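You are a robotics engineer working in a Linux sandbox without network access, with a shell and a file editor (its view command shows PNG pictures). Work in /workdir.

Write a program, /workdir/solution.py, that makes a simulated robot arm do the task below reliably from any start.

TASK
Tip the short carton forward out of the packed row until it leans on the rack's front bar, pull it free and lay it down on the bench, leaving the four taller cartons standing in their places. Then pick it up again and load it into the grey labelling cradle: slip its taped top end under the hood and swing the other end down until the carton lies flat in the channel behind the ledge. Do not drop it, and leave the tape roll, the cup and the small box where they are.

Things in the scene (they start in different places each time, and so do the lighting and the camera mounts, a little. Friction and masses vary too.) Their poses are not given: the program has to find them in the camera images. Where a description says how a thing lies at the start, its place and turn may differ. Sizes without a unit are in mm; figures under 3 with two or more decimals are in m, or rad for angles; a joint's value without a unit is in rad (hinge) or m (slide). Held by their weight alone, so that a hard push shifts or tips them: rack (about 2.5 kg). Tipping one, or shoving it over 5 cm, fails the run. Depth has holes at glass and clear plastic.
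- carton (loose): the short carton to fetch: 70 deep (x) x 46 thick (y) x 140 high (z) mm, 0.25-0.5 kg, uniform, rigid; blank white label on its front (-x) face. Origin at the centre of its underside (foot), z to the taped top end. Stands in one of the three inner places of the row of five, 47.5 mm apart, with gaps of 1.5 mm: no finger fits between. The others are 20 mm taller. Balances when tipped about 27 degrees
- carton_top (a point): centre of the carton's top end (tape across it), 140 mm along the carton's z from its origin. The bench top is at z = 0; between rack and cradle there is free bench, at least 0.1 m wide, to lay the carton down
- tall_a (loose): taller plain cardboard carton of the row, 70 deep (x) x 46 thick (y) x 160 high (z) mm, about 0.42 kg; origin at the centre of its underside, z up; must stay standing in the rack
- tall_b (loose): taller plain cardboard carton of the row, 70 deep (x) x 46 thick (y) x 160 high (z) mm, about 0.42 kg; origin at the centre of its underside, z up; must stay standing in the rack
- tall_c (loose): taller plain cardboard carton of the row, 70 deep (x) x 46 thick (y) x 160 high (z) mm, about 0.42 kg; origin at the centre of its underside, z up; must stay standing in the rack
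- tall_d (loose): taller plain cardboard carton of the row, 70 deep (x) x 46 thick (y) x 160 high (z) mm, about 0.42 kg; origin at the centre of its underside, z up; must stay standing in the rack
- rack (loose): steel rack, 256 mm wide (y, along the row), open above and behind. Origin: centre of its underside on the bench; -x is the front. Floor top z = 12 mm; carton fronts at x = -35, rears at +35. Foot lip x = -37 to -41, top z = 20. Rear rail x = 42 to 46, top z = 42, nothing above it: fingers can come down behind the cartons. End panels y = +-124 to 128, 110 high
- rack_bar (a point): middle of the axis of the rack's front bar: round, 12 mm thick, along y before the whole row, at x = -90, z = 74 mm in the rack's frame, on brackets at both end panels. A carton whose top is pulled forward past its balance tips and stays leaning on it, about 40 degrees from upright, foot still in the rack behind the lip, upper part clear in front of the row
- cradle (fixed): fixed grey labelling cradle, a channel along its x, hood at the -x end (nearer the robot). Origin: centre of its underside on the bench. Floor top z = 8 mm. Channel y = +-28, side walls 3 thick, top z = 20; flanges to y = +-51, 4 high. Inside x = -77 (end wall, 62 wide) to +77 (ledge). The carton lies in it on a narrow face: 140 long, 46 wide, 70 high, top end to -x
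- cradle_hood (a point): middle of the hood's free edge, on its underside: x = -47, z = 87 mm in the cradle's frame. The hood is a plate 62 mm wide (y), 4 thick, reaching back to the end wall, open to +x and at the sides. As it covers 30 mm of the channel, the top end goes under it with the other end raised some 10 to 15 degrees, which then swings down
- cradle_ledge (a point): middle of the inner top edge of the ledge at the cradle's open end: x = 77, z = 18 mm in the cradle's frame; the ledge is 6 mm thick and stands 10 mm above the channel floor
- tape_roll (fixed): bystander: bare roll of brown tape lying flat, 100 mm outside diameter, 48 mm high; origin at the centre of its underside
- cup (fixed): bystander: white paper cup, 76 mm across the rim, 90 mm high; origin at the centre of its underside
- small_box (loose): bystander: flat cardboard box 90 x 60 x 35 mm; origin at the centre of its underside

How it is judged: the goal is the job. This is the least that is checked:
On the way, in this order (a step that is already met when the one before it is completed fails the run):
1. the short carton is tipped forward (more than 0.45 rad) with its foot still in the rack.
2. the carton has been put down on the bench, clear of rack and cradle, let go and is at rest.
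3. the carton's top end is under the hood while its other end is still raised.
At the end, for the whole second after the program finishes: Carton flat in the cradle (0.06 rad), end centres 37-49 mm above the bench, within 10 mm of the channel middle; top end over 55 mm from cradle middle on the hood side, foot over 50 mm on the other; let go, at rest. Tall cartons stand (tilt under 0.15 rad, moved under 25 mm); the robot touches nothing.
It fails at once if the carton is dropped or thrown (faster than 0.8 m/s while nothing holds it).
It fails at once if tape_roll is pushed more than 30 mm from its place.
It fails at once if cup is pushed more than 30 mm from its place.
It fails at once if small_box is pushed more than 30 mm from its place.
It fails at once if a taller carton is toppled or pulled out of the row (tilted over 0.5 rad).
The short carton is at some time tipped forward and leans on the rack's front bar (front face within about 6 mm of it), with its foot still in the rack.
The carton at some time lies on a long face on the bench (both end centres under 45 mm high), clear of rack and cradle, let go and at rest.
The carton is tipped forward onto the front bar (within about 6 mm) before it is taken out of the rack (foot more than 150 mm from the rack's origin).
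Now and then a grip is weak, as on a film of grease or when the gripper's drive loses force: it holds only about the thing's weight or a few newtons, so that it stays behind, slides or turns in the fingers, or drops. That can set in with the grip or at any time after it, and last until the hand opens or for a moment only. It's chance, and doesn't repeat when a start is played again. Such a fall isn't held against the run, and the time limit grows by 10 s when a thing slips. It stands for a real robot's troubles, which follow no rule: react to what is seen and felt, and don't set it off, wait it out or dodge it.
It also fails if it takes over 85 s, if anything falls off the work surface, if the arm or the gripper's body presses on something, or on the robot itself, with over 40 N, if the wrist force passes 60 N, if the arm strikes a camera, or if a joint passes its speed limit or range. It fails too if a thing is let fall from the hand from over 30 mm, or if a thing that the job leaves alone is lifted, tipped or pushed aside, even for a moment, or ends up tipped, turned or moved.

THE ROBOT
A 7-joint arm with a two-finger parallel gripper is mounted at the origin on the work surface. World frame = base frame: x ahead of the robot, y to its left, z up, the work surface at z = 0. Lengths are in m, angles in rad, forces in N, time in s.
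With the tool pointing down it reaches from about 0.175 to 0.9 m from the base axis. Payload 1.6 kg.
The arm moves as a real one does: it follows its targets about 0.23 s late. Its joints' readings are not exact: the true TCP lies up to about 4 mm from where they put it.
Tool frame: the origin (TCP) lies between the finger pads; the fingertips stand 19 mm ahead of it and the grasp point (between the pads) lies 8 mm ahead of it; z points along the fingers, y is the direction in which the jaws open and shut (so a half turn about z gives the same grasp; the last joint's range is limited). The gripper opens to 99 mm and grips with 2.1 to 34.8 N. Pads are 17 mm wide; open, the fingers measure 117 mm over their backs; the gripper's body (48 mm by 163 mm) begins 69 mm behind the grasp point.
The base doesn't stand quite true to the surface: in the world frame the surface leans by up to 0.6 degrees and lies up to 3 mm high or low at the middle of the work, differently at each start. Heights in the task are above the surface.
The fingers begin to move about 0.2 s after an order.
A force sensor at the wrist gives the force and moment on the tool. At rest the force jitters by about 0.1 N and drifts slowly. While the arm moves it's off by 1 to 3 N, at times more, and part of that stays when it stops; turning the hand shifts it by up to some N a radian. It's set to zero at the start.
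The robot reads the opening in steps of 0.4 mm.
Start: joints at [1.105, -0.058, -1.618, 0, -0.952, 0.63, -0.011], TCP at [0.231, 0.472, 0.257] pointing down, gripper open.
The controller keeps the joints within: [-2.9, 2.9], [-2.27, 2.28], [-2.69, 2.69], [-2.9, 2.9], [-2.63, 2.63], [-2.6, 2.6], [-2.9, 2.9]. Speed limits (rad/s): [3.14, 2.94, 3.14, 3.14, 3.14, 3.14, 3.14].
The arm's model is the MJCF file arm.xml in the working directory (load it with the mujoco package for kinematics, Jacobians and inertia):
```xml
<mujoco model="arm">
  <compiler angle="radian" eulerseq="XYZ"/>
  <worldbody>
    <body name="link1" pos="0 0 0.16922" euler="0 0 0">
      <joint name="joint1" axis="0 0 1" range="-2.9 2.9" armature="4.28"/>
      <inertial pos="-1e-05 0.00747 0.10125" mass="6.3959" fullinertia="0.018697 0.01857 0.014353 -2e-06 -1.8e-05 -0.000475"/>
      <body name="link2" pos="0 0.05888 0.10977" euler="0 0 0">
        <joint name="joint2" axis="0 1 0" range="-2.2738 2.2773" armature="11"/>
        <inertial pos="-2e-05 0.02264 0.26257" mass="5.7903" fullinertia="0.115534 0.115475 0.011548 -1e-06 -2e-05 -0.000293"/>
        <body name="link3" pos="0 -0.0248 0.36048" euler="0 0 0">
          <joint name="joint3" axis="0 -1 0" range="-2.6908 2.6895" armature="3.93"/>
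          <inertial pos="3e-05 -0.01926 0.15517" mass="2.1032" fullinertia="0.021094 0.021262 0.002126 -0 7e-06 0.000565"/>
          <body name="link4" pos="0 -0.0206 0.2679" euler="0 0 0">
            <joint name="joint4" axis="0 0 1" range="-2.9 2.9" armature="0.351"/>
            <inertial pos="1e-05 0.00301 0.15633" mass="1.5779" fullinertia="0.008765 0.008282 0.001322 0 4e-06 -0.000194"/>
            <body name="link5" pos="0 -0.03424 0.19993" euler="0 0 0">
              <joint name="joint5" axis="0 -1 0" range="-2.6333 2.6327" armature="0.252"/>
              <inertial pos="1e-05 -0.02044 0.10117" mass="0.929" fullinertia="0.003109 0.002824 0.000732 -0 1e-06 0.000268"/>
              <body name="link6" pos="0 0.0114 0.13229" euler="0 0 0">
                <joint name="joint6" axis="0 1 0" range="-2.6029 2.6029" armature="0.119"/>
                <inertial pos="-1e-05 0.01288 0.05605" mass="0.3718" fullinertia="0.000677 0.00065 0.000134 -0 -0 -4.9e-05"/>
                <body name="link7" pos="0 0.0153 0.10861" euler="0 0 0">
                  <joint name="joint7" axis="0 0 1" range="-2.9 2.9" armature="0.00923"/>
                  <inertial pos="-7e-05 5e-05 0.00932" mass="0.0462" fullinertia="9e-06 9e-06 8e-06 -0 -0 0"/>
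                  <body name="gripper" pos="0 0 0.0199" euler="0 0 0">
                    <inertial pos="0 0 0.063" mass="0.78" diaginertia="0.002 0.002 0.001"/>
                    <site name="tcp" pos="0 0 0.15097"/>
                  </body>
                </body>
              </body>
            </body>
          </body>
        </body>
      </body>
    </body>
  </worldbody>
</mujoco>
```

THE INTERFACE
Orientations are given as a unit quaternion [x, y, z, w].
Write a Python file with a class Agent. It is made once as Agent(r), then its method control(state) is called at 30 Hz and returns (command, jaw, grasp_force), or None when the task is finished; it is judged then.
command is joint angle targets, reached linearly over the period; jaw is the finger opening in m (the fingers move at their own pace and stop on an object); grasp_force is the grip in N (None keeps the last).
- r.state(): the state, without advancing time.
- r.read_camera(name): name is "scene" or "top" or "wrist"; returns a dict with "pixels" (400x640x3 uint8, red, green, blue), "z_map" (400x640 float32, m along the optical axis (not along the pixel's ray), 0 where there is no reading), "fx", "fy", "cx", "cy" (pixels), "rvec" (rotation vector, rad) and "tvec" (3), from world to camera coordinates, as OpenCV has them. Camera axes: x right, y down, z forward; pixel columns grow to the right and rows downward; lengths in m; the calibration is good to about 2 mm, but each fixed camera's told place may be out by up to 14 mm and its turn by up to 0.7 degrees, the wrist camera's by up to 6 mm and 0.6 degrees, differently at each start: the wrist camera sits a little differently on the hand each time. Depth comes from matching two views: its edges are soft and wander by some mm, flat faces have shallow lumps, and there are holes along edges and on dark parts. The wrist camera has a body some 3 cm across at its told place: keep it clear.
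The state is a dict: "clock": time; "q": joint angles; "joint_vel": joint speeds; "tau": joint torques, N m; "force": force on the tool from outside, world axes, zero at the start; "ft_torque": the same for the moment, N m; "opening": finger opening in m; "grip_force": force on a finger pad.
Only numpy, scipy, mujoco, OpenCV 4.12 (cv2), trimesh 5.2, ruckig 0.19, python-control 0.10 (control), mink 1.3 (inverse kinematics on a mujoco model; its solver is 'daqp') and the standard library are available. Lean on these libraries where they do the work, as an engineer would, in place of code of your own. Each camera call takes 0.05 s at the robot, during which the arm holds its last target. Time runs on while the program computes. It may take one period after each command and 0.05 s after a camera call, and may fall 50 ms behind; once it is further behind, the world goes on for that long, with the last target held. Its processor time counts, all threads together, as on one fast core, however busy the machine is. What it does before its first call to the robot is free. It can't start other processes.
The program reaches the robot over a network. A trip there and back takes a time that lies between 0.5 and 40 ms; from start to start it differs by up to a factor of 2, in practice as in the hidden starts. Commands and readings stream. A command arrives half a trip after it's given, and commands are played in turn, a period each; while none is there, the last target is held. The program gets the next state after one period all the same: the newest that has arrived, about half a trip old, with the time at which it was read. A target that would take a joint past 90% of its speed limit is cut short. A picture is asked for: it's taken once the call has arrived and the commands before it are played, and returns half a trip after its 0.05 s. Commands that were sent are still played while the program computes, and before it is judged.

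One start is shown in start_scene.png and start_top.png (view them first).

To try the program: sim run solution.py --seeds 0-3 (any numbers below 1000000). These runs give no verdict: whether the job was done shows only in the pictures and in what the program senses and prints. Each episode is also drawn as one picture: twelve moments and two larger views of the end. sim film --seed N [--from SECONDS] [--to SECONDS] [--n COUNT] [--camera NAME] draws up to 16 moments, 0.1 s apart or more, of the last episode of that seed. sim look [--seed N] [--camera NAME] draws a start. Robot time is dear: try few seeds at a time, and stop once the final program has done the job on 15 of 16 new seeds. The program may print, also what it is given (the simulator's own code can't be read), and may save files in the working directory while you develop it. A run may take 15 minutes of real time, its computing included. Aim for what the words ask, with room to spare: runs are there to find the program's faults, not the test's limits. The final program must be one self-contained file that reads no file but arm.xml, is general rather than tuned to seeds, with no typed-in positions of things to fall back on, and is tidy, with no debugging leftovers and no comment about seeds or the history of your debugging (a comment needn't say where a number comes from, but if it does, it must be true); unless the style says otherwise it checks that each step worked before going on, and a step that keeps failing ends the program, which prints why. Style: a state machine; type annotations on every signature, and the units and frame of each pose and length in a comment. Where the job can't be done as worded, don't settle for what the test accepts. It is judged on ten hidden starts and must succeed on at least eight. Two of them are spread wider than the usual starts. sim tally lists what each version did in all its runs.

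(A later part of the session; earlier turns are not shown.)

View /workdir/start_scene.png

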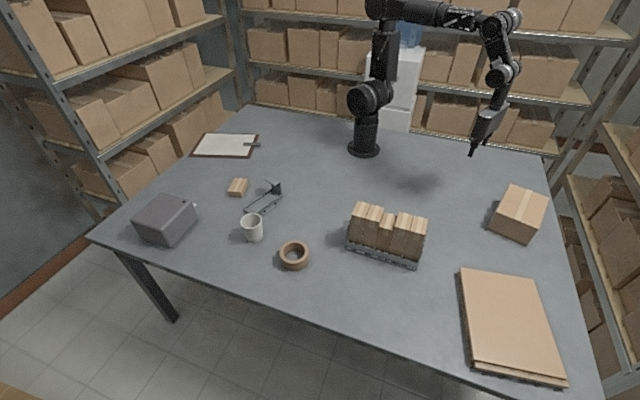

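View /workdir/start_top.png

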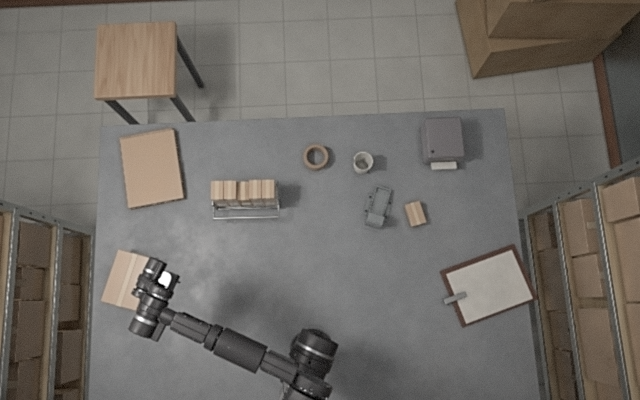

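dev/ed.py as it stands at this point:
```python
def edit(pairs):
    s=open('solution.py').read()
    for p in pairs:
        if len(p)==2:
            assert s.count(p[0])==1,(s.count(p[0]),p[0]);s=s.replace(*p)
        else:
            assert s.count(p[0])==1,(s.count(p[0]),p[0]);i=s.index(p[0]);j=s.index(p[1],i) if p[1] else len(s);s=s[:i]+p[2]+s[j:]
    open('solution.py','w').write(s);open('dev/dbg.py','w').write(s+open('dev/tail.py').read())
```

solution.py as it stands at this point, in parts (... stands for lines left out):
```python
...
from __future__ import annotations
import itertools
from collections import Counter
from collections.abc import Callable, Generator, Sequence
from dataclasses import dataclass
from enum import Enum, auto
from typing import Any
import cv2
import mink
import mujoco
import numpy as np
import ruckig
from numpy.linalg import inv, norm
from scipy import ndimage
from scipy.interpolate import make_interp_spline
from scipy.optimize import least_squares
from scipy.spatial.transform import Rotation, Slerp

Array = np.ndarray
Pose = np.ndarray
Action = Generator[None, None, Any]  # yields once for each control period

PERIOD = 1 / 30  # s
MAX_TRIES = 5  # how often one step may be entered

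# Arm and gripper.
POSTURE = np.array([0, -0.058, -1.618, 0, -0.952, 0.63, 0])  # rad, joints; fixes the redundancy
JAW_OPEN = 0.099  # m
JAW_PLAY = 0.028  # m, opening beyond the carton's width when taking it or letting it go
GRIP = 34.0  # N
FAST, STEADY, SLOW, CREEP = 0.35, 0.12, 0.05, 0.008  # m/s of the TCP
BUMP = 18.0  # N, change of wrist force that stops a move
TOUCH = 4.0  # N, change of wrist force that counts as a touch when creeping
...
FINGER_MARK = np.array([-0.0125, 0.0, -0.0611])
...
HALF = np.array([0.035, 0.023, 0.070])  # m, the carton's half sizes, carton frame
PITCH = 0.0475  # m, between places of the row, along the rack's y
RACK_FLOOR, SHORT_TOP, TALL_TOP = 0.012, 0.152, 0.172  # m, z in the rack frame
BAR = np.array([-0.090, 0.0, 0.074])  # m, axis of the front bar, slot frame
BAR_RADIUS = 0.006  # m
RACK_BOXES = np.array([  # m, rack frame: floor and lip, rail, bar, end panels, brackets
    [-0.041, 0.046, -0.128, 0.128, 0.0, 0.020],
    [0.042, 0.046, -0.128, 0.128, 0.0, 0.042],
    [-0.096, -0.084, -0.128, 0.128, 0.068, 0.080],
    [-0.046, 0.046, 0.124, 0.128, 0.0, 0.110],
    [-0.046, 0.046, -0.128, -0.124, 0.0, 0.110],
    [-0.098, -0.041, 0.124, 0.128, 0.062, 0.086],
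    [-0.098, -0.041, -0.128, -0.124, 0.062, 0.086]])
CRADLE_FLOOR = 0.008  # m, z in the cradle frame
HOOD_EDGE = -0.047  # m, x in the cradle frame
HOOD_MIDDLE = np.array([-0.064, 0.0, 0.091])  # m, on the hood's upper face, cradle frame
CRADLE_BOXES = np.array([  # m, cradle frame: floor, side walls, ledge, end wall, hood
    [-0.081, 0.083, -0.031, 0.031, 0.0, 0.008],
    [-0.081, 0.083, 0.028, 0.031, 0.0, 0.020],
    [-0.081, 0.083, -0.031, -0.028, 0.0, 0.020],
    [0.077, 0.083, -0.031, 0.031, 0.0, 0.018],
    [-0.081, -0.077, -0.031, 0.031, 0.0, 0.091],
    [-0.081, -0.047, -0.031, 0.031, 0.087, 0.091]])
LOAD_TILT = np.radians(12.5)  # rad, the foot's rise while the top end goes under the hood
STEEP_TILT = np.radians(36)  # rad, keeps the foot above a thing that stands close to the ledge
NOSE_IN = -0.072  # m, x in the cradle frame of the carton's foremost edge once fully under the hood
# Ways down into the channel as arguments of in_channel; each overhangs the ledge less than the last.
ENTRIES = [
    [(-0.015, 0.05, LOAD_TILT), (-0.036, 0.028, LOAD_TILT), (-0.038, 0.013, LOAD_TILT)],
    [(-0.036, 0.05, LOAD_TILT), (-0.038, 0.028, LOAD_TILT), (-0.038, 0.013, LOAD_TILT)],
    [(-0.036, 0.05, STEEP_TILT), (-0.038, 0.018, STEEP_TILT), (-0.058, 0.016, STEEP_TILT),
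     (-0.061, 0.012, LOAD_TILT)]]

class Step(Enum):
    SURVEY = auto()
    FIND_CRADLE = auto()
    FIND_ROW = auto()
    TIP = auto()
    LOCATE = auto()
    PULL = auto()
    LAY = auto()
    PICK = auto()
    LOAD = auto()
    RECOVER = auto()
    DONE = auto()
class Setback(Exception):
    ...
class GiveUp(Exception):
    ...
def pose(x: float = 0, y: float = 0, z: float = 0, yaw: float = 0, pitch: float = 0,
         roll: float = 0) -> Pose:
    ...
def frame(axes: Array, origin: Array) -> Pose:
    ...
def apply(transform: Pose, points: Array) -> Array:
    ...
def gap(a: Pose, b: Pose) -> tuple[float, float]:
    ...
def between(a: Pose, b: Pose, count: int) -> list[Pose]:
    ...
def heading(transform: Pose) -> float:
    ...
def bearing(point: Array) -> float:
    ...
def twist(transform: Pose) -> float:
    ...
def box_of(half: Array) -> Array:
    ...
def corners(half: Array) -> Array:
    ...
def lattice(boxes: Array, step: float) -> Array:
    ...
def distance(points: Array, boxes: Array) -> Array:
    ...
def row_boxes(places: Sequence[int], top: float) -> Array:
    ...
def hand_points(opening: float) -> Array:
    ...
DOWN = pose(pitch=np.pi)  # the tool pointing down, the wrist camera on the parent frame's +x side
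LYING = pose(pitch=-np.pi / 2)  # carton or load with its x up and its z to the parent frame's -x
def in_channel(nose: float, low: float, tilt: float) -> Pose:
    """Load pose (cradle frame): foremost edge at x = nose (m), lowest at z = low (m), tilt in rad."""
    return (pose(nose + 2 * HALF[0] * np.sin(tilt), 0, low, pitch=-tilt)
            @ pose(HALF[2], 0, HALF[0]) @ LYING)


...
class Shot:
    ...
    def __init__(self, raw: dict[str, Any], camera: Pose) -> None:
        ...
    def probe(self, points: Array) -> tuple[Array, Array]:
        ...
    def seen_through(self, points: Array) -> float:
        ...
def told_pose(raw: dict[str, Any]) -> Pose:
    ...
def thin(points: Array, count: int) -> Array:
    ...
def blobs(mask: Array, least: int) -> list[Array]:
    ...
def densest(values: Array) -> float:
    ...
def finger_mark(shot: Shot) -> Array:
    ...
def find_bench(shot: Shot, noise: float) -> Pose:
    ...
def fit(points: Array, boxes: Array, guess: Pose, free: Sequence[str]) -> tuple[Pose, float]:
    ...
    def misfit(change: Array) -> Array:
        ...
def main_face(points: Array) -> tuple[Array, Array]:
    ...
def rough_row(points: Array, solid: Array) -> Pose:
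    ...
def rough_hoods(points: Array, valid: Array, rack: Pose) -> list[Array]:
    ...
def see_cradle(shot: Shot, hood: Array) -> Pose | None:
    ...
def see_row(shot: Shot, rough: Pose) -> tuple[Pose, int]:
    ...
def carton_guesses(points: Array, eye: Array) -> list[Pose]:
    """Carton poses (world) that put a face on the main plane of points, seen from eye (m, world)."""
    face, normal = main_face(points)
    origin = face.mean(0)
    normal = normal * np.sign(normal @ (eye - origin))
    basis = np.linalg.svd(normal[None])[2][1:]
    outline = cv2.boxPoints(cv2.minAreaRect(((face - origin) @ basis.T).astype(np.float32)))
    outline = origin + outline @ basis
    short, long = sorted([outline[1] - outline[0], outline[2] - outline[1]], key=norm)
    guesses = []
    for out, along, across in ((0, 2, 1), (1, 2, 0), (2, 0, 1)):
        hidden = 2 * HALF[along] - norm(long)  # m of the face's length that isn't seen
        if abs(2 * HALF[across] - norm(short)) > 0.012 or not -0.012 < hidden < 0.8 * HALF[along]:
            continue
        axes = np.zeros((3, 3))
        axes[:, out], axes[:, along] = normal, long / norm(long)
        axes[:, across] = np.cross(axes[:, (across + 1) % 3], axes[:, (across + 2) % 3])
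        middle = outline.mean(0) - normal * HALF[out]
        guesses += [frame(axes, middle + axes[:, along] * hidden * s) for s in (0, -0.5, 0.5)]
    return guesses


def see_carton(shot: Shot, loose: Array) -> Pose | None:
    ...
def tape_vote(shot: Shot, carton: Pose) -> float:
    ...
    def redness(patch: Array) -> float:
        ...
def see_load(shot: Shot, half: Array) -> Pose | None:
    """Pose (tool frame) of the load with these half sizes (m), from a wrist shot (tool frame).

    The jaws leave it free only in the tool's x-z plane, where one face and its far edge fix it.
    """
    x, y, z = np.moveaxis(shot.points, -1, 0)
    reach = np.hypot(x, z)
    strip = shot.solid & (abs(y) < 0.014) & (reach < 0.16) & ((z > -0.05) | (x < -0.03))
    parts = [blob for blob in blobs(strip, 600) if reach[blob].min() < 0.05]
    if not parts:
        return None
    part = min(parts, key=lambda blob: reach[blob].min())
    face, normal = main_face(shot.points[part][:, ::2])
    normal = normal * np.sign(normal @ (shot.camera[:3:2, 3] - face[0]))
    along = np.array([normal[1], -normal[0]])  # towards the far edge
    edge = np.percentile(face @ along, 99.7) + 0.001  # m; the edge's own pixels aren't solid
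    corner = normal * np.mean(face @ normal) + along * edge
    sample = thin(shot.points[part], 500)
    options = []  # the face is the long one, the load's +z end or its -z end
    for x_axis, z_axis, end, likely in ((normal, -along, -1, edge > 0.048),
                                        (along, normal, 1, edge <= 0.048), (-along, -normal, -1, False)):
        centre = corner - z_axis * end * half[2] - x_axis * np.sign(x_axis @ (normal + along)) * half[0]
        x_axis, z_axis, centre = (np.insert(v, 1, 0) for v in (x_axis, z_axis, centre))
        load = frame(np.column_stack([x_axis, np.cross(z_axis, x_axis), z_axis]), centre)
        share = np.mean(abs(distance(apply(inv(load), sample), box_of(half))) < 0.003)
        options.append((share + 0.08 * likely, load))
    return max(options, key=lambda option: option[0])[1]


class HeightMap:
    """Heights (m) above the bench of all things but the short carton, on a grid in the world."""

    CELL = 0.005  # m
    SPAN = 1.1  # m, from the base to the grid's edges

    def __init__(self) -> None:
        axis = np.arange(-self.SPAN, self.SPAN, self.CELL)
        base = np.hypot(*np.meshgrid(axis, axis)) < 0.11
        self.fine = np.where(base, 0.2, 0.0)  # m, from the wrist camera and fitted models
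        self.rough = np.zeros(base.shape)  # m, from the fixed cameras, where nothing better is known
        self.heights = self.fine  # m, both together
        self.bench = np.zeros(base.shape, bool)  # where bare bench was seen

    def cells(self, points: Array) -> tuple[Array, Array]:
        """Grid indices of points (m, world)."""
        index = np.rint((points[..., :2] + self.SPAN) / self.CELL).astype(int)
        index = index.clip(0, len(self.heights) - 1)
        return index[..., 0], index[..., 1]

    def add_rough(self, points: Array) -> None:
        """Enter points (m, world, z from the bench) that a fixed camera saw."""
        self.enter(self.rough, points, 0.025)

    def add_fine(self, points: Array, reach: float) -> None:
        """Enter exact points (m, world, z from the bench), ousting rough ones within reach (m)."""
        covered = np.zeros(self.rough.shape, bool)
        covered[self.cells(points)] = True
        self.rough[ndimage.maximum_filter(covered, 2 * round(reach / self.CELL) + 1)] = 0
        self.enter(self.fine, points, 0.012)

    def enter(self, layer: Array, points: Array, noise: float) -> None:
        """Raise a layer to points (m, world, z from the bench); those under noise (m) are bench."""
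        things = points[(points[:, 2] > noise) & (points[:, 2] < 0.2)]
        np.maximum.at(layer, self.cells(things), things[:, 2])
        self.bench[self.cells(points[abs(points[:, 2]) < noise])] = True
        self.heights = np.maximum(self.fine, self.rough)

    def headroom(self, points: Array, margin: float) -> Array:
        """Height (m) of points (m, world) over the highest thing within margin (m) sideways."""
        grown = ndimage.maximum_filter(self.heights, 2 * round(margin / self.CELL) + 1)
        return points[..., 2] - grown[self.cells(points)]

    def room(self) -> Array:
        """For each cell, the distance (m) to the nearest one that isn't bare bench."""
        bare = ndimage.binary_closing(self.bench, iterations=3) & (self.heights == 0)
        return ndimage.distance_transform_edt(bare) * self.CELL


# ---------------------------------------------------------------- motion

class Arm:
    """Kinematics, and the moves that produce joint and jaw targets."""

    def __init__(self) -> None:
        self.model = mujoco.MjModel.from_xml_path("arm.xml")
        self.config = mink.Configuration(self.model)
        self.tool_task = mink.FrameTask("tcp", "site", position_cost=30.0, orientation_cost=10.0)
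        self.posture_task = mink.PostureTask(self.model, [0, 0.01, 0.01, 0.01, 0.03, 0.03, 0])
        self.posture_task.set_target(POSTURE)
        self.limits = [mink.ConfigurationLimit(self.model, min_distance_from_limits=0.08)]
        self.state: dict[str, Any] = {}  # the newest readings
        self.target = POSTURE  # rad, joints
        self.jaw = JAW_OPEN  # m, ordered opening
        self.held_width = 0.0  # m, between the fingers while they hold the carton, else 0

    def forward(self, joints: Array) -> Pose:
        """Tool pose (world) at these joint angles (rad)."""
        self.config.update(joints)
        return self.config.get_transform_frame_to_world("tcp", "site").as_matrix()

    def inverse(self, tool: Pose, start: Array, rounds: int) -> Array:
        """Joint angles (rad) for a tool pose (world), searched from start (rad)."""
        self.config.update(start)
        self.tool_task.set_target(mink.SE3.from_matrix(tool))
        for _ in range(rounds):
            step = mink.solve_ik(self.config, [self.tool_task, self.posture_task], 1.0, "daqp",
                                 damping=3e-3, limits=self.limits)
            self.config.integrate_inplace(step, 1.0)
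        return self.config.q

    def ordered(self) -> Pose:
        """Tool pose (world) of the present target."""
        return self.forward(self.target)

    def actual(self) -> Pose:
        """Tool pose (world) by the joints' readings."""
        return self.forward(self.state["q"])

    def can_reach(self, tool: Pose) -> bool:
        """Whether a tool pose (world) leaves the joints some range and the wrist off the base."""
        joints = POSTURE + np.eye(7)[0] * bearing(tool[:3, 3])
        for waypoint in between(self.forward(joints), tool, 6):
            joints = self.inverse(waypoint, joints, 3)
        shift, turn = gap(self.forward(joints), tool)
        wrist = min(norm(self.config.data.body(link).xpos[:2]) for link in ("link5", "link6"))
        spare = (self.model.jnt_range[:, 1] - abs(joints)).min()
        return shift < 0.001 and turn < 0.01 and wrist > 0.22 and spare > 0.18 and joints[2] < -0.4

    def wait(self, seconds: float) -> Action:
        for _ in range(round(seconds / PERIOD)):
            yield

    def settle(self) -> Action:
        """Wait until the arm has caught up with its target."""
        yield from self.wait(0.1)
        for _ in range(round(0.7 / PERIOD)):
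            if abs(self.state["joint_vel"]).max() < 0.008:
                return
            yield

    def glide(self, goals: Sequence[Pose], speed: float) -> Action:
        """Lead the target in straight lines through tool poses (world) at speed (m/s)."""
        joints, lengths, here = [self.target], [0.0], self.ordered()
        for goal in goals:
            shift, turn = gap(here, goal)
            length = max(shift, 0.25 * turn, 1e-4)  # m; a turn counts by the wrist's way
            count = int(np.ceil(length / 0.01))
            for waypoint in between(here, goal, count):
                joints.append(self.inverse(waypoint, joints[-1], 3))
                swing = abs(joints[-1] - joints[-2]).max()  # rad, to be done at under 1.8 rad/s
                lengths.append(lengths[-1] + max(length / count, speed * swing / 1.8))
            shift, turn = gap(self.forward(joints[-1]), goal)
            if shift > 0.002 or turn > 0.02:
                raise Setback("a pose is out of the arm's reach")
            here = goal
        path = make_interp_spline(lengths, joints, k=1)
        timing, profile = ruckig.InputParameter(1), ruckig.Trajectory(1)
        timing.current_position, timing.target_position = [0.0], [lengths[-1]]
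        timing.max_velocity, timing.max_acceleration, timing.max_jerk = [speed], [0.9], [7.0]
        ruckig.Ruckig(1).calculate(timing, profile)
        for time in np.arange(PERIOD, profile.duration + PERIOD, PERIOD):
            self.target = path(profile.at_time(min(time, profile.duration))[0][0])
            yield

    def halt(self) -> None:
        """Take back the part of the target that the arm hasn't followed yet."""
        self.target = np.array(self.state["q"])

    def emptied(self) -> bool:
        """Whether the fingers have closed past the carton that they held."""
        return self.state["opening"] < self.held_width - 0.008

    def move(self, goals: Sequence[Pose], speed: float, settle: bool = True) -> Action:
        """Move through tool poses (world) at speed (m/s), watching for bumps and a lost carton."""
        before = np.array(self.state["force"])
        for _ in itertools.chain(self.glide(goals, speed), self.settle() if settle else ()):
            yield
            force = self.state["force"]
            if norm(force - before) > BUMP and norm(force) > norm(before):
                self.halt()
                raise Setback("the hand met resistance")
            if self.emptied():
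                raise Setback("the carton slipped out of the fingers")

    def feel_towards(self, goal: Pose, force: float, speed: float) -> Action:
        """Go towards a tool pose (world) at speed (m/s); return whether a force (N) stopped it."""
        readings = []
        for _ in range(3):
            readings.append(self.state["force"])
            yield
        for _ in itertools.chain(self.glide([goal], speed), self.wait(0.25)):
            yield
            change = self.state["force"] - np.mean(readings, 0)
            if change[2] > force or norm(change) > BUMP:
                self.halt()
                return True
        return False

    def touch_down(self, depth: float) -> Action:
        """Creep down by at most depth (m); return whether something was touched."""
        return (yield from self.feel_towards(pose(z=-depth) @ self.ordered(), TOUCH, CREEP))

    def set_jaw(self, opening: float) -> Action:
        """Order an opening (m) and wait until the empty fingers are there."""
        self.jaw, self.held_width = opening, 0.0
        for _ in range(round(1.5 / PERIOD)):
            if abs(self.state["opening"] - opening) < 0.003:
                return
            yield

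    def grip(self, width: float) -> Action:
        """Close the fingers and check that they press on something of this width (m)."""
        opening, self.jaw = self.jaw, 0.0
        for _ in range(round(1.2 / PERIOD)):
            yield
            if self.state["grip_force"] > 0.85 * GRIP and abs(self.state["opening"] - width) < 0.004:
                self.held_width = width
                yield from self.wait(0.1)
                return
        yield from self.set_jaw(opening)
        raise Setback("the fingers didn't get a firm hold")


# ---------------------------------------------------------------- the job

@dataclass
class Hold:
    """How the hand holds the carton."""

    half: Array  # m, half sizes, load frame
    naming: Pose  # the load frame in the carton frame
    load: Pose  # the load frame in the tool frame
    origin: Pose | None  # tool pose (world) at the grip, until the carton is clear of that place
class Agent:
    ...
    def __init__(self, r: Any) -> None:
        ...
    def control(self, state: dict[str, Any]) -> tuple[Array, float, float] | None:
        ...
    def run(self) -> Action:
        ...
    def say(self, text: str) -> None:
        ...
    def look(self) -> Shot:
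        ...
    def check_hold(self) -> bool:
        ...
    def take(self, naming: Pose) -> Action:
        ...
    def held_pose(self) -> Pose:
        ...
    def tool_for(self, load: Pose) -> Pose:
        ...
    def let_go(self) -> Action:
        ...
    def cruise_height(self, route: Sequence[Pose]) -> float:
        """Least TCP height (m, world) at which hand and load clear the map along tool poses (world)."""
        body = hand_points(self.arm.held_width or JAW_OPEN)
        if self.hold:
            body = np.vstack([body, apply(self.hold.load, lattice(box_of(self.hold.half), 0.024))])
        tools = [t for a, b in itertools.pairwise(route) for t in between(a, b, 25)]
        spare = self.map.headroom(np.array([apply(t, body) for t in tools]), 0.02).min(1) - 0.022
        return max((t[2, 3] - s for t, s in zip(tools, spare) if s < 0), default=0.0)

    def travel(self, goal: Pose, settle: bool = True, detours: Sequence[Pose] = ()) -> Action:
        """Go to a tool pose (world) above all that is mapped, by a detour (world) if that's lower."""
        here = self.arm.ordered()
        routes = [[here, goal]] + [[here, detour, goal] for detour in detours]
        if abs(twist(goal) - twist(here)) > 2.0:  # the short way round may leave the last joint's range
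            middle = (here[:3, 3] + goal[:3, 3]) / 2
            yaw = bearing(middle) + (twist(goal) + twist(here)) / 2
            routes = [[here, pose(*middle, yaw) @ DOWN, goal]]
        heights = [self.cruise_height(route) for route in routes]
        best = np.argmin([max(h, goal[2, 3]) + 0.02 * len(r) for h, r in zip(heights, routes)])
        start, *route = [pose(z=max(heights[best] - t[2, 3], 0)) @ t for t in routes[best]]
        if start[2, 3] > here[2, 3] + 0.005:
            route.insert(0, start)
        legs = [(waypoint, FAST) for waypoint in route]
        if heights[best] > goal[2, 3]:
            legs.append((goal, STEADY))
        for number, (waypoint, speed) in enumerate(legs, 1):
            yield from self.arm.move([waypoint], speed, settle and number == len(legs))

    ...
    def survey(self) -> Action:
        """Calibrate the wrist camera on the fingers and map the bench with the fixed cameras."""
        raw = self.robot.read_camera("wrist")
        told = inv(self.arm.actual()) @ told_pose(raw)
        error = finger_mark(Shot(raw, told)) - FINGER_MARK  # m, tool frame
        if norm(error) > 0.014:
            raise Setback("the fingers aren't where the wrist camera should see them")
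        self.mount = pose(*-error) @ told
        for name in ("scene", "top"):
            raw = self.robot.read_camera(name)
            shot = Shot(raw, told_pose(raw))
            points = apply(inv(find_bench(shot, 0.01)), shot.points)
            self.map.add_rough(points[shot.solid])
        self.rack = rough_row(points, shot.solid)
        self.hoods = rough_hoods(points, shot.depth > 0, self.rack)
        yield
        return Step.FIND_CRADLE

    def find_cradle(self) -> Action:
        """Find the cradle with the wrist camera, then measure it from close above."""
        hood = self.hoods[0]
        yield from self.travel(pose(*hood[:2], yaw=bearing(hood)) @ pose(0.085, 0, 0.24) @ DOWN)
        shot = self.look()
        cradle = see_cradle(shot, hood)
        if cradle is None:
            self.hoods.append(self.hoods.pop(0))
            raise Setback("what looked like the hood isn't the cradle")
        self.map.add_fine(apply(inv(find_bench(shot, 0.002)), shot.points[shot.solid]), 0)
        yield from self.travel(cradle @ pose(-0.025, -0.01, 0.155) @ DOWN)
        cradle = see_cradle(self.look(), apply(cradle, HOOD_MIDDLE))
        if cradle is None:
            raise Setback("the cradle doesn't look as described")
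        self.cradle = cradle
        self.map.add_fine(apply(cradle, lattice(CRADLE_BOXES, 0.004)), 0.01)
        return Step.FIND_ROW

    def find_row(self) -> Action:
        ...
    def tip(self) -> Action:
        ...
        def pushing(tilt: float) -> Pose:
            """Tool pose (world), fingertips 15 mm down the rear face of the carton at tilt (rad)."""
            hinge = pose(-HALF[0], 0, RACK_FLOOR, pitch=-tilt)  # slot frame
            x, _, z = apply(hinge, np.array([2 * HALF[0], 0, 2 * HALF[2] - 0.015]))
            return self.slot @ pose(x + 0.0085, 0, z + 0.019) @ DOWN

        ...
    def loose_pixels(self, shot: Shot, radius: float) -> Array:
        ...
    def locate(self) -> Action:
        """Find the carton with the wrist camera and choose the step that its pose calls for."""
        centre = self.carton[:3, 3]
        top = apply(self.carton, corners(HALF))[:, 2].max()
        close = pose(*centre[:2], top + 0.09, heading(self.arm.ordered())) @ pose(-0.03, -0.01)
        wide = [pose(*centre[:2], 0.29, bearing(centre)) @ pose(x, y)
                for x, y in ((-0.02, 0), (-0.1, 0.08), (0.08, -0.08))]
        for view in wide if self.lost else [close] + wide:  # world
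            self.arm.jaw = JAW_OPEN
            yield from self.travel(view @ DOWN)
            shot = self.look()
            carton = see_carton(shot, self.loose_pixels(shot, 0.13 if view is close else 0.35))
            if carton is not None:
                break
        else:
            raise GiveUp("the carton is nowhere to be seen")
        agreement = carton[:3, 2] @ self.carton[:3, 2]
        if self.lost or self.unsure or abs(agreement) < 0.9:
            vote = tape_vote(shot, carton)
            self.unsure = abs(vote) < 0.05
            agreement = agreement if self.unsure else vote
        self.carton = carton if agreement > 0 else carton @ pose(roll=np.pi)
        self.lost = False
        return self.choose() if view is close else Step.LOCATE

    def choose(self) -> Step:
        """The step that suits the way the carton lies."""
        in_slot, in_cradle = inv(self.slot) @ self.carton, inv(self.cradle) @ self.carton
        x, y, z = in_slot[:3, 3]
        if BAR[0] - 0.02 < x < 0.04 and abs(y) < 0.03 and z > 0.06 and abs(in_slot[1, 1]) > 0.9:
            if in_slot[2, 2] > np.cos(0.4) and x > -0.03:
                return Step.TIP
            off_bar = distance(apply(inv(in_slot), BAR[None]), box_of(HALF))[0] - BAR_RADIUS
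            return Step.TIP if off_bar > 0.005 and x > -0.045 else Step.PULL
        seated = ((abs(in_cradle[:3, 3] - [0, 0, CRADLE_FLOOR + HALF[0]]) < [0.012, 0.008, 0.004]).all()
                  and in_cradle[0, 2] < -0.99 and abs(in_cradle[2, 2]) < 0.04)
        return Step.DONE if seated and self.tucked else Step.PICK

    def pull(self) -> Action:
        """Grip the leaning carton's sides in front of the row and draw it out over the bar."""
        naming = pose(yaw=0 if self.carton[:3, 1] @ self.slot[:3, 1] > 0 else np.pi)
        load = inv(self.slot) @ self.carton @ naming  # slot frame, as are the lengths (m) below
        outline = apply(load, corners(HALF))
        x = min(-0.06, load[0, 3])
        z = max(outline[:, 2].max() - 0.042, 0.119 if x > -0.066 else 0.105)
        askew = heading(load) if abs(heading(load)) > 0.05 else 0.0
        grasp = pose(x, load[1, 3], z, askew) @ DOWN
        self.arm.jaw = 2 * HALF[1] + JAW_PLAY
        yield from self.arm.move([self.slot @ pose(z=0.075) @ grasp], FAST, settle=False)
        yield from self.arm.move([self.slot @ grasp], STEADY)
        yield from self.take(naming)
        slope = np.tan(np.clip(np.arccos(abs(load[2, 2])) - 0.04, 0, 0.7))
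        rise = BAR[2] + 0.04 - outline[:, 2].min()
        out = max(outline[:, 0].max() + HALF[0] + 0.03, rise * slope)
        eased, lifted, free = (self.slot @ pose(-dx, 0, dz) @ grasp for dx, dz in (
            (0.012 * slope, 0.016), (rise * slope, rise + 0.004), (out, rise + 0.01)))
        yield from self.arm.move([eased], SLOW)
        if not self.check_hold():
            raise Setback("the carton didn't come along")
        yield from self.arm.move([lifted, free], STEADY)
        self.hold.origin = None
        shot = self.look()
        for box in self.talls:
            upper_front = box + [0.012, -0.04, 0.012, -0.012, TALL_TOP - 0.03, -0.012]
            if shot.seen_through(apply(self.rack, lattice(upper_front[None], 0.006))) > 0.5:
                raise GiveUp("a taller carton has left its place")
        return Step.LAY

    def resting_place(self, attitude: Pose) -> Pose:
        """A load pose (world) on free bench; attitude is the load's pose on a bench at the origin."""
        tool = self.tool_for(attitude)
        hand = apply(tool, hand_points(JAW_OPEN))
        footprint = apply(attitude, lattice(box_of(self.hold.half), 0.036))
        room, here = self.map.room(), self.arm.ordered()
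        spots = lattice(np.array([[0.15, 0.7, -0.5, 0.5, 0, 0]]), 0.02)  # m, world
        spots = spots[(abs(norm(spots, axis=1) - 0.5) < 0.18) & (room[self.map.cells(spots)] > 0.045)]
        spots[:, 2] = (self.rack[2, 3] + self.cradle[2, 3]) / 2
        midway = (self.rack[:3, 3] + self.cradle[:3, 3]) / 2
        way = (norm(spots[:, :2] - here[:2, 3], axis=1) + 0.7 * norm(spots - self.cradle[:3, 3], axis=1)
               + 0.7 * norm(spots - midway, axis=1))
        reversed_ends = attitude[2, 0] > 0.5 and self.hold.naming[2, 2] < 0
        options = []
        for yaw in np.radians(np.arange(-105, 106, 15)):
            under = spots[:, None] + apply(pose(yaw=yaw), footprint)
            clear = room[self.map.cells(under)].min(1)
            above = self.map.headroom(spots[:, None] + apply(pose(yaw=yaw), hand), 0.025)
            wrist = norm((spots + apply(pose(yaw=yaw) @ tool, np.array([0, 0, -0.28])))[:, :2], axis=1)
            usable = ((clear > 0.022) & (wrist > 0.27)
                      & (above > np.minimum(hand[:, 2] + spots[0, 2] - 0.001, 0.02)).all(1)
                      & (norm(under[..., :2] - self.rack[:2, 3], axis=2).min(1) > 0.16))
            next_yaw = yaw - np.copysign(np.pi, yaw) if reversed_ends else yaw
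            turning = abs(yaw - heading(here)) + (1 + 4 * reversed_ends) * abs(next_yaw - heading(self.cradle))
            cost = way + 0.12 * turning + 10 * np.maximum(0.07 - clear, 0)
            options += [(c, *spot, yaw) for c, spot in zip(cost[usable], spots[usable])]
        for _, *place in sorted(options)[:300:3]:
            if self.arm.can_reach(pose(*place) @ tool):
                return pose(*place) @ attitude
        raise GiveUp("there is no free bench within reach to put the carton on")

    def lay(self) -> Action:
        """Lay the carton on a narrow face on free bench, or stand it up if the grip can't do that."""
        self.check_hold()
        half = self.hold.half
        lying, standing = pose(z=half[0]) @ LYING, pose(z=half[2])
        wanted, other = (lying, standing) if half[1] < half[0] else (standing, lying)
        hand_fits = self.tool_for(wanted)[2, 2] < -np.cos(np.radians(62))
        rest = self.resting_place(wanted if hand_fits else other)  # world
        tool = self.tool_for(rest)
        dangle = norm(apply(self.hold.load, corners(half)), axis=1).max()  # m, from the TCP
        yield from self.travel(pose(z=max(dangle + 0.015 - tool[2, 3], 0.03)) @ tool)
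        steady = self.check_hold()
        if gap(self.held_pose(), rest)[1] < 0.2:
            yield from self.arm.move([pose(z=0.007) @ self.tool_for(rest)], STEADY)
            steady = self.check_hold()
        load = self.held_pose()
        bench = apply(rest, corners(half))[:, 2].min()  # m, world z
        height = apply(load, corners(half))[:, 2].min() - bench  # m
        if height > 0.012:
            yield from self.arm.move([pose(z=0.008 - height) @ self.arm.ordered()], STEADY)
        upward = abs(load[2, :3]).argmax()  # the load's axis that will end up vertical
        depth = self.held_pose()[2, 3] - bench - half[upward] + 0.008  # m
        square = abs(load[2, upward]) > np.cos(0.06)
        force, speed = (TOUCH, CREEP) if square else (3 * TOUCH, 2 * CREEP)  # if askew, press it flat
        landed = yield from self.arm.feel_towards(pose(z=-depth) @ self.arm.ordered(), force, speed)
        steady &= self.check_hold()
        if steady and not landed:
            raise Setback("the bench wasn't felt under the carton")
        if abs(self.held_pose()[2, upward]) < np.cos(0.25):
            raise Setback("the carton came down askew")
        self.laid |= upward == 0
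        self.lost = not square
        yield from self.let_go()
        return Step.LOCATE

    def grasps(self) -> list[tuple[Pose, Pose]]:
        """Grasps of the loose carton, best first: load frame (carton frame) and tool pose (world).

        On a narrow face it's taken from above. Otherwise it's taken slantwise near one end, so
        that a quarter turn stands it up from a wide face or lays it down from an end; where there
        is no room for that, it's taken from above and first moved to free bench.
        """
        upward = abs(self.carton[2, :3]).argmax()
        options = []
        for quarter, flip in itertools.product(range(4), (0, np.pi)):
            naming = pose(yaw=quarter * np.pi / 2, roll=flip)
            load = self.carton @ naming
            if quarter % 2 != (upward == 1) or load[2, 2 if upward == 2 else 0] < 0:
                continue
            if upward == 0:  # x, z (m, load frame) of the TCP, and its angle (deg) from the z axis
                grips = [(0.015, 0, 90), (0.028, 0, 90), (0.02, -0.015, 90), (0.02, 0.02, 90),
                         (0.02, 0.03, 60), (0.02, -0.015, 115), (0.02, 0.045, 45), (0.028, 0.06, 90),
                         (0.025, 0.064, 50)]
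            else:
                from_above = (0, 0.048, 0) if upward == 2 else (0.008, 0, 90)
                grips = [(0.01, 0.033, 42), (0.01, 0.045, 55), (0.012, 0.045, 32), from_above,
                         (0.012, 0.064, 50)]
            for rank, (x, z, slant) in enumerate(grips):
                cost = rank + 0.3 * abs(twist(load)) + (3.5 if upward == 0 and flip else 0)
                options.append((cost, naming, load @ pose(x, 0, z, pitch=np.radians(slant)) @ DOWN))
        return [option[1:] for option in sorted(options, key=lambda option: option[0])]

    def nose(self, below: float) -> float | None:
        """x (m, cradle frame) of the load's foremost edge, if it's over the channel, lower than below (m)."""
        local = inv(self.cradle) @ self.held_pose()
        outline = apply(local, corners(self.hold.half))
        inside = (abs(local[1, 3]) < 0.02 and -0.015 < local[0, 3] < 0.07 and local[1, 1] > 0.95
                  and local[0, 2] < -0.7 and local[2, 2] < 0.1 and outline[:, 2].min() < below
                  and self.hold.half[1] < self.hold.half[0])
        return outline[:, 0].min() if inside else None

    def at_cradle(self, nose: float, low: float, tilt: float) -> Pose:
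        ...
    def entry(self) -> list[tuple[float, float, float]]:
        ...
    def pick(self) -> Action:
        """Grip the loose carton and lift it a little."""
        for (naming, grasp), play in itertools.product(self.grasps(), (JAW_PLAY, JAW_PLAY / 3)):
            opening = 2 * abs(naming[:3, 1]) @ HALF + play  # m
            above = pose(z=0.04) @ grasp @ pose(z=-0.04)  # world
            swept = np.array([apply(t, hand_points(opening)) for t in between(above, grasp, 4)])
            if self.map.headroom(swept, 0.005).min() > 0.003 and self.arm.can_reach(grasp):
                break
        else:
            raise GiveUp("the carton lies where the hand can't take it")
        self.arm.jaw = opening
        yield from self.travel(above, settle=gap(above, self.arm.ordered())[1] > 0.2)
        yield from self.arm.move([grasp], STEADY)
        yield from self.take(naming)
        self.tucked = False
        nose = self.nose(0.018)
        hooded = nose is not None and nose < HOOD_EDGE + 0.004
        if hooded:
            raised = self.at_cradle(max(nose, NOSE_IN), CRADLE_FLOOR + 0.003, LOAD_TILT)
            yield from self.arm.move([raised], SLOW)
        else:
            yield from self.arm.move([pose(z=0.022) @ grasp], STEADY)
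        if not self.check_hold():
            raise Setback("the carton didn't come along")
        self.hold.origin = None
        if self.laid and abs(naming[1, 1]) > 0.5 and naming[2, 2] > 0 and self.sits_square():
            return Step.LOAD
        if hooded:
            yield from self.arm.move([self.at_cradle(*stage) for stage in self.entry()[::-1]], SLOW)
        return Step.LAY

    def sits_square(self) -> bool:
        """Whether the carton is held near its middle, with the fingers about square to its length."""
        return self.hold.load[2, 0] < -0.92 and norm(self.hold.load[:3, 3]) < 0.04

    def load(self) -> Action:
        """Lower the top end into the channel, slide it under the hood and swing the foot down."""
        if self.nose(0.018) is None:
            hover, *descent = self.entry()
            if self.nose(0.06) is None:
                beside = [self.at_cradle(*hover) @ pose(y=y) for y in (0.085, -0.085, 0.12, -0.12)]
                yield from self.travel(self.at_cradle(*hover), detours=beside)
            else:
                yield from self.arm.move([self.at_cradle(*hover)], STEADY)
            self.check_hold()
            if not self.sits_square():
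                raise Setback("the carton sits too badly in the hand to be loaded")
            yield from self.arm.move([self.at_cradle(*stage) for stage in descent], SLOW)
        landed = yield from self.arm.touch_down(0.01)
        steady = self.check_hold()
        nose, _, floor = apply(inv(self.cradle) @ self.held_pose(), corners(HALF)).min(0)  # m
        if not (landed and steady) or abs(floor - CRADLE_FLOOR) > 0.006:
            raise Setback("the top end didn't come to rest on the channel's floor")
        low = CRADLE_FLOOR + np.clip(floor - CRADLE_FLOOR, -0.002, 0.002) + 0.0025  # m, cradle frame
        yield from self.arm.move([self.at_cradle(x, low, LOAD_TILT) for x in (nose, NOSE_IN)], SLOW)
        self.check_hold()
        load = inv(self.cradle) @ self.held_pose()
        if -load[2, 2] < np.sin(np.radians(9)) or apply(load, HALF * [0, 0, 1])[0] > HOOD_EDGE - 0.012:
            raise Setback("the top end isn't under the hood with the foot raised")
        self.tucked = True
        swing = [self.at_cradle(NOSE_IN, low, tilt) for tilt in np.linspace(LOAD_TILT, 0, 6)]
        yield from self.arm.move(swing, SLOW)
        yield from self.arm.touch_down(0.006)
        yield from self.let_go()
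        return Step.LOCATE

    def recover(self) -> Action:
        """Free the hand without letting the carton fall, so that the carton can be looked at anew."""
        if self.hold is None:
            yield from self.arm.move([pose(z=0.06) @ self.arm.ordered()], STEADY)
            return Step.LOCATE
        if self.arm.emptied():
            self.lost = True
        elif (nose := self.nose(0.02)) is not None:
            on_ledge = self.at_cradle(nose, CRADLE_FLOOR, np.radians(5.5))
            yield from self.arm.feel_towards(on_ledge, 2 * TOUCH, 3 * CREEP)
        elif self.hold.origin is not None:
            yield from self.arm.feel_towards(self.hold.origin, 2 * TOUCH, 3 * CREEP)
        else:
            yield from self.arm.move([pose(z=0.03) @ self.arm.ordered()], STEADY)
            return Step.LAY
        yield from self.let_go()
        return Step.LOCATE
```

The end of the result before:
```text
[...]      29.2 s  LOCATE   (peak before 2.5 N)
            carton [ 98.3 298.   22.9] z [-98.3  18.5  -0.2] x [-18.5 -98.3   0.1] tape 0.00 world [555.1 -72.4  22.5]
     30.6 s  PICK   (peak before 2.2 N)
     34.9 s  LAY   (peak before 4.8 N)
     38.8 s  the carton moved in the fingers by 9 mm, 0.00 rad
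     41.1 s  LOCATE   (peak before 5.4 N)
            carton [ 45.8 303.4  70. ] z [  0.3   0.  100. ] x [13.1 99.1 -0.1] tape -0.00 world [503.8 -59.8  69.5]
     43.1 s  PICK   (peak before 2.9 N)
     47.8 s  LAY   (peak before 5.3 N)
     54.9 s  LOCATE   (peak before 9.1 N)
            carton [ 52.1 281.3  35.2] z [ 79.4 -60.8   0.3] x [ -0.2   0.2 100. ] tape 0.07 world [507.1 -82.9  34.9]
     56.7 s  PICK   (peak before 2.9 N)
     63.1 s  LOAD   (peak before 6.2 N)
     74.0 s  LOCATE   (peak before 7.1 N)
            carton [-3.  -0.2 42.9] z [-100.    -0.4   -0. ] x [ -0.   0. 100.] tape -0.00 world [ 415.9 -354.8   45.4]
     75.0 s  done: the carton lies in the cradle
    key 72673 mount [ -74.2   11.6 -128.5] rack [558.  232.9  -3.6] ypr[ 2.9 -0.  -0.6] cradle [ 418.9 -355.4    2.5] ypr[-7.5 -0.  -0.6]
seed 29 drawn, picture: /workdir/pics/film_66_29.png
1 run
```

```bash
cd /workdir; python - <<'E'
import sys;sys.path.insert(0,'dev');from ed import edit
edit([
("    def resting_place(self","    def lay(self)",'''    def resting_place(self, attitude: Pose) -> Pose:
        """A load pose (world) on free bench; attitude is its pose (world) were it at the origin.

        It prefers room around the carton, the space between rack and cradle, and short moves.
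        """
        tool, here, room = self.tool_for(attitude), self.arm.ordered(), self.map.room()
        hand = apply(tool, hand_points(JAW_OPEN))  # m, world, as are all points below
        wrist = apply(tool, np.array([0, 0, -0.28]))
        footprint = apply(attitude, lattice(box_of(self.hold.half), 0.036))
        midway = (self.rack[:3, 3] + self.cradle[:3, 3]) / 2
        spots = midway + lattice(np.array([[-0.5, 0.2, -0.5, 0.5, 0, 0]]), 0.02)
        reach = norm(spots, axis=1)
        spots = spots[(reach > 0.32) & (reach < 0.68) & (room[self.map.cells(spots)] > 0.045)]
        way = (norm(spots[:, :2] - here[:2, 3], axis=1) + 0.7 * norm(spots - midway, axis=1)
               + 0.7 * norm(spots - self.cradle[:3, 3], axis=1))
        ends_swapped = attitude[2, 0] > 0.5 and self.hold.naming[2, 2] < 0
        options = []
        for yaw in np.radians(np.arange(-105, 106, 15)):
            under = spots[:, None] + apply(pose(yaw=yaw), footprint)
            clear = room[self.map.cells(under)].min(1)
            above = self.map.headroom(spots[:, None] + apply(pose(yaw=yaw), hand), 0.025)
            usable = ((clear > 0.022)
                      & (above > np.minimum(hand[:, 2] + midway[2] - 0.001, 0.02)).all(1)
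                      & (norm((spots + apply(pose(yaw=yaw), wrist))[:, :2], axis=1) > 0.27)
                      & (norm(under[..., :2] - self.rack[:2, 3], axis=2).min(1) > 0.16))
            next_yaw = yaw - np.copysign(np.pi, yaw) if ends_swapped else yaw  # of the next grasp
            turning = (abs(yaw - heading(here))
                       + (5 if ends_swapped else 1) * abs(next_yaw - heading(self.cradle)))
            cost = way + 0.12 * turning + 10 * np.maximum(0.07 - clear, 0)
            options += [(c, *spot, yaw) for c, spot in zip(cost[usable], spots[usable])]
        options.sort()
        for _, *place in options[:150:3] + options[150::30]:
            if self.arm.can_reach(pose(*place) @ tool):
                return pose(*place) @ attitude
        raise GiveUp("there is no free bench within reach to put the carton on")

'''),
('''        seated = ((abs(in_cradle''','''        return Step.DONE if''','''        off_seat = abs(in_cradle[:3, 3] - [0, 0, CRADLE_FLOOR + HALF[0]])  # m, cradle frame
        seated = ((off_seat < [0.012, 0.008, 0.004]).all()
                  and in_cradle[0, 2] < -0.99 and abs(in_cradle[2, 2]) < 0.04)
'''),
('''        x, y, z = in_slot[:3, 3]
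''','''        x, y, z = in_slot[:3, 3]  # m, slot frame
'''),
('''    for x_axis, z_axis, end, likely in (''','''        x_axis, z_axis, centre = (''','''    for x_axis, z_axis, x_side, z_side, likely in ((normal, -along, 1, -1, edge > 0.048),
                                                   (along, normal, 1, 1, edge <= 0.048),
                                                   (-along, -normal, -1, -1, False)):
        centre = corner - x_axis * x_side * half[0] - z_axis * z_side * half[2]
'''),
('''        centre = self.carton[:3, 3]
        top = apply(self.carton, corners(HALF))[:, 2].max()
''','''        centre = self.carton[:3, 3]  # m, world
        top = apply(self.carton, corners(HALF))[:, 2].max()  # m, world z
'''),
('''        self.hold.origin = None
        shot = self.look()
        for box''','''    def resting_place''','''        self.hold.origin = None
        self.check_row()
        return Step.LAY

    def check_row(self) -> None:
        """Make sure that a patch inside each taller carton's upper front is still filled."""
        shot = self.look()
        for box in self.talls + [0.012, -0.04, 0.012, -0.012, TALL_TOP - 0.03, -0.012]:
            if shot.seen_through(apply(self.rack, lattice(box[None], 0.006))) > 0.5:
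                raise GiveUp("a taller carton has left its place")

'''),
])
E
awk 'length>100{print FILENAME": "FNR": "length}' solution.py | tr '\n' ' '; wc -l solution.py; python -m pyflakes solution.py 2>&1 | head -3
cat > dev/v9.py <<'E'
import sys,time;sys.path.insert(0,'.')
from solution import *
np.set_printoptions(precision=2,suppress=True)
rng=np.random.default_rng(0)
for rx,ry,cx,cy in [(.4,.08,.38,-.17),(.4,.08,.65,-.1),(.74,.34,.7,-.4),(.38,.36,.34,-.1),(.74,.05,.36,-.08),(.45,.05,.45,-.2),(.5,.05,.4,-.15)]:
  for yaw in(-.3,.5):
    a=Agent(None);a.rack=pose(rx,ry,yaw=yaw);a.cradle=pose(cx,cy,yaw=-yaw);a.talls=row_boxes([-2,-1,1,2],TALL_TOP)
    a.map.add_rough(lattice(np.array([[-.1,.9,-.7,.7,0,0]]),.005))
    a.map.add_fine(apply(a.rack,lattice(np.vstack([RACK_BOXES,a.talls]),.004)),0);a.map.add_fine(apply(a.cradle,lattice(CRADLE_BOXES,.004)),0)
    a.arm.target=np.array([1.105,-0.058,-1.618,0,-0.952,0.63,-0.011]);g=pose(-.06,0,.122)@DOWN
    try:
        for T in[a.cradle@pose(.02,0,.24)@DOWN,a.rack@pose(.04,0,.29)@DOWN,a.rack@pose(.06,.05,.156)@DOWN,a.rack@g,a.rack@pose(-.15,-.047,.235)@DOWN]: list(a.arm.glide([T],FAST))
        q=a.arm.target;a.arm.forward(q);w=[norm(a.arm.config.data.body(l).xpos[:2]) for l in('link5','link6')]
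        a.hold=Hold(HALF,np.eye(4),inv(g)@pose(-.049,0,.088,pitch=-.7),None);t=time.time();r=a.resting_place(pose(z=.035)@LYING)
        print(rx,ry,cx,cy,yaw,'wrist',np.array(w),q[1:3],'rest',r[:2,3],round(heading(r),2),'%.2fs'%(time.time()-t),a.arm.can_reach(a.cradle@pose(.02,0,.1,pitch=-STEEP_TILT)@DOWN),a.arm.can_reach(a.cradle@pose(.0,0,.07,pitch=-LOAD_TILT)@DOWN))
    except Exception as e: print(rx,ry,cx,cy,yaw,'FAIL',e)
E
python dev/v9.py
```

```text
solution.py: 85: 101 solution.py: 206: 102 solution.py: 403: 101 solution.py: 512: 101 solution.py: 688: 101 solution.py: 814: 104 solution.py: 823: 102 solution.py: 826: 104 solution.py: 893: 101 solution.py: 1029: 102 solution.py: 1051: 102 solution.py: 1079: 101 solution.py: 1091: 110 solution.py: 1144: 102 solution.py: 1165: 101 solution.py: 1169: 103 solution.py: 1179: 102 1194 solution.py
0.4 0.08 0.38 -0.17 -0.3 wrist [0.17 0.26] [-0.91 -2.23] rest [ 0.59 -0.08] 0.26 0.13s True True
0.4 0.08 0.38 -0.17 0.5 wrist [0.21 0.29] [-0.77 -2.17] rest [ 0.27 -0.3 ] 0.26 0.14s False True
0.4 0.08 0.65 -0.1 -0.3 wrist [0.17 0.26] [-0.91 -2.23] rest [ 0.45 -0.21] 0.26 0.16s True True
0.4 0.08 0.65 -0.1 0.5 wrist [0.21 0.29] [-0.77 -2.17] rest [ 0.45 -0.17] 0.52 0.15s True True
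0.74 0.34 0.7 -0.4 -0.3 wrist [0.6  0.67] [ 0.36 -1.2 ] rest [0.66 0.03] -0.26 0.16s True True
0.74 0.34 0.7 -0.4 0.5 wrist [0.59 0.67] [ 0.35 -1.22] rest [0.66 0.03] -0.26 0.15s True True
0.38 0.36 0.34 -0.1 -0.3 wrist [0.35 0.42] [-0.34 -1.91] rest [0.12 0.35] -0.26 0.12s False True
0.38 0.36 0.34 -0.1 0.5 wrist [0.29 0.37] [-0.52 -2.03] rest [0.2  0.25] -0.79 0.13s False True
0.74 0.05 0.36 -0.08 -0.3 wrist [0.51 0.58] [ 0.12 -1.49] rest [0.49 0.1 ] -0.52 0.18s False True
0.74 0.05 0.36 -0.08 0.5 wrist [0.56 0.63] [ 0.25 -1.34] rest [ 0.55 -0.05] -0.79 0.16s False True
0.45 0.05 0.45 -0.2 -0.3 wrist [0.22 0.3 ] [-0.76 -2.16] rest [ 0.23 -0.26] 0.26 0.14s True True
0.45 0.05 0.45 -0.2 0.5 wrist [0.27 0.35] [-0.59 -2.07] rest [ 0.31 -0.32] 0.26 0.16s True True
0.5 0.05 0.4 -0.15 -0.3 wrist [0.27 0.35] [-0.59 -2.07] rest [ 0.37 -0.29] 0.26 0.14s True True
0.5 0.05 0.4 -0.15 0.5 wrist [0.32 0.4 ] [-0.43 -1.97] rest [ 0.41 -0.31] -0.0 0.15s False True
```

```bash
cd /workdir; grep -o "def [a-z_]*" solution.py | sort | uniq -d; python - <<'E'
import sys;sys.path.insert(0,'dev');from ed import edit
edit([
("# Ways down into the channel as arguments of in_channel; each overhangs the ledge less than the last.","# Ways down into the channel, as arguments of in_channel (m, m, rad; cradle frame). On each the foot\n# needs less room beyond the ledge than on the one before."),
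('"""Load pose (cradle frame): foremost edge at x = nose (m), lowest at z = low (m), tilt in rad."""','"""Load pose (cradle frame) at tilt (rad): foremost edge at x = nose, lowest at z = low (m)."""'),
("that put a face on the main plane of points, seen from eye (m, world).","with a face on the main plane of points seen from eye (m, world)."),
("from the fixed cameras, where nothing better is known","from the fixed cameras, where fine has no view"),
("tool pose (world) at the grip, until the carton is clear of that place","tool pose (world) at the grip, until the carton is clear of there"),
("Least TCP height (m, world) at which hand and load clear the map along tool poses (world).","Least TCP height (m, world) for hand and load to clear the map on a route (world)."),
("Go to a tool pose (world) above all that is mapped, by a detour (world) if that's lower.","Go to a tool pose (world) over all that is mapped, by a detour (world) if lower."),
("# the short way round may leave the last joint's range","# the short way round may pass a joint limit"),
("Tool pose (world), fingertips 15 mm down the rear face of the carton at tilt (rad).","Tool pose (world), fingertips 15 mm down the carton's rear face at tilt (rad)."),
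("Lay the carton on a narrow face on free bench, or stand it up if the grip can't do that.","Put the carton on free bench: on a narrow face, or as near to that as the grip allows."),
("  # if askew, press it flat","  # presses it flat"),
("x (m, cradle frame) of the load's foremost edge, if it's over the channel, lower than below (m).","x (m, cradle frame) of the load's foremost edge, or None if it isn't in the channel.\n\n        It counts as in when it's lined up, top end down, and reaches lower than z = below (m).\n        "),
("Free the hand without letting the carton fall, so that the carton can be looked at anew.","Set the carton down where that is safe and free the hand, to look at it anew."),
("        low = CRADLE_FLOOR + np.clip(floor - CRADLE_FLOOR, -0.002, 0.002) + 0.0025  # m, cradle frame","        low = np.clip(floor, CRADLE_FLOOR - 0.002, CRADLE_FLOOR + 0.002) + 0.0025  # m, cradle frame"),
("        nose, _, floor = apply(inv(self.cradle) @ self.held_pose(), corners(HALF)).min(0)  # m\n","        outline = apply(inv(self.cradle) @ self.held_pose(), corners(HALF))  # m, cradle frame\n        nose, _, floor = outline.min(0)\n"),
("""        load = inv(self.cradle) @ self.held_pose()
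        if -load[2, 2] < np.sin(np.radians(9)) or apply(load, HALF * [0, 0, 1])[0] > HOOD_EDGE - 0.012:""","""        load = inv(self.cradle) @ self.held_pose()  # cradle frame
        top_end = apply(load, HALF * [0, 0, 1])  # m, cradle frame
        if -load[2, 2] < np.sin(np.radians(9)) or top_end[0] > HOOD_EDGE - 0.012:"""),
("        load = self.held_pose()\n","        load = self.held_pose()  # world\n"),
("        local = inv(self.cradle) @ self.held_pose()\n        outline = apply(local, corners(self.hold.half))\n","        local = inv(self.cradle) @ self.held_pose()  # cradle frame\n        outline = apply(local, corners(self.hold.half))  # m, cradle frame\n"),
("        tool = self.tool_for(rest)\n","        tool = self.tool_for(rest)  # world\n"),
("        hood = self.hoods[0]\n","        hood = self.hoods[0]  # m, world\n"),
("told_pose(raw)\n        error","told_pose(raw)  # tool frame\n        error"),
("MAX_TRIES = 5  # how often one step may be entered","MAX_TRIES = 5  # how often one step may be entered; LOCATE and RECOVER three times as often"),
("(0.02, 0.045, 45), (0.028, 0.06, 90),\n                         (0.025","(0.02, 0.045, 45),\n                         (0.028, 0.06, 90), (0.025"),
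])
E
awk 'length>100{print FNR": "$0}' solution.py; sim run solution.py --seeds 1000-1007 > dev/o1.txt; grep -E "^seed .*(ran|stop)|peaks|setback|moved|done|giving|Error" dev/o1.txt | sed 's/peaks.*limit)//'; tail -3 dev/o1.txt
```

```text
def __init__
689:             if self.state["grip_force"] > 0.85 * GRIP and abs(self.state["opening"] - width) < 0.004:
1148:         """Whether the carton is held near its middle, with the fingers about square to its length."""
seed 1000: ran (44.96 s, 0.41 s of it while the program computed)
  : {'wrist_N': 7.84, 'joint_speed': 0.57}
     43.6 s  done: the carton lies in the cradle
seed 1001: ran (68.53 s, 0.46 s of it while the program computed)
  : {'wrist_N': 7.7, 'joint_speed': 0.55}
     17.3 s  the carton moved in the fingers by 17 mm, 0.01 rad
     17.3 s  setback in PULL: the carton didn't come along
     24.2 s  the carton moved in the fingers by 3 mm, 0.08 rad
     24.2 s  setback in PULL: the carton didn't come along
     36.3 s  the carton moved in the fingers by 9 mm, 0.00 rad
     67.2 s  done: the carton lies in the cradle
seed 1002: ran (44.68 s, 0.43 s of it while the program computed)
  : {'wrist_N': 8.01, 'joint_speed': 0.57}
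     43.3 s  done: the carton lies in the cradle
seed 1003: ran (49.95 s, 0.36 s of it while the program computed)
  : {'wrist_N': 8.15, 'joint_speed': 0.57}
     29.9 s  the carton moved in the fingers by 21 mm, 0.00 rad
     29.9 s  setback in PICK: the carton didn't come along
     48.6 s  done: the carton lies in the cradle
seed 1004: ran (45.03 s, 0.41 s of it while the program computed)
  : {'wrist_N': 7.68, 'joint_speed': 0.57}
     43.7 s  done: the carton lies in the cradle
seed 1005: ran (44.93 s, 0.36 s of it while the program computed)
  : {'wrist_N': 8.14, 'joint_speed': 0.56}
     43.6 s  done: the carton lies in the cradle
seed 1006: ran (47.35 s, 0.36 s of it while the program computed)
  : {'wrist_N': 7.62, 'joint_speed': 0.57}
     46.0 s  done: the carton lies in the cradle
seed 1007: ran (46.48 s, 0.42 s of it while the program computed)
  : {'wrist_N': 6.99, 'joint_speed': 0.57}
     45.1 s  done: the carton lies in the cradle
seed 1006 drawn, picture: /workdir/pics/film_74_1006.png
seed 1007 drawn, picture: /workdir/pics/film_74_1007.png
8 run
```

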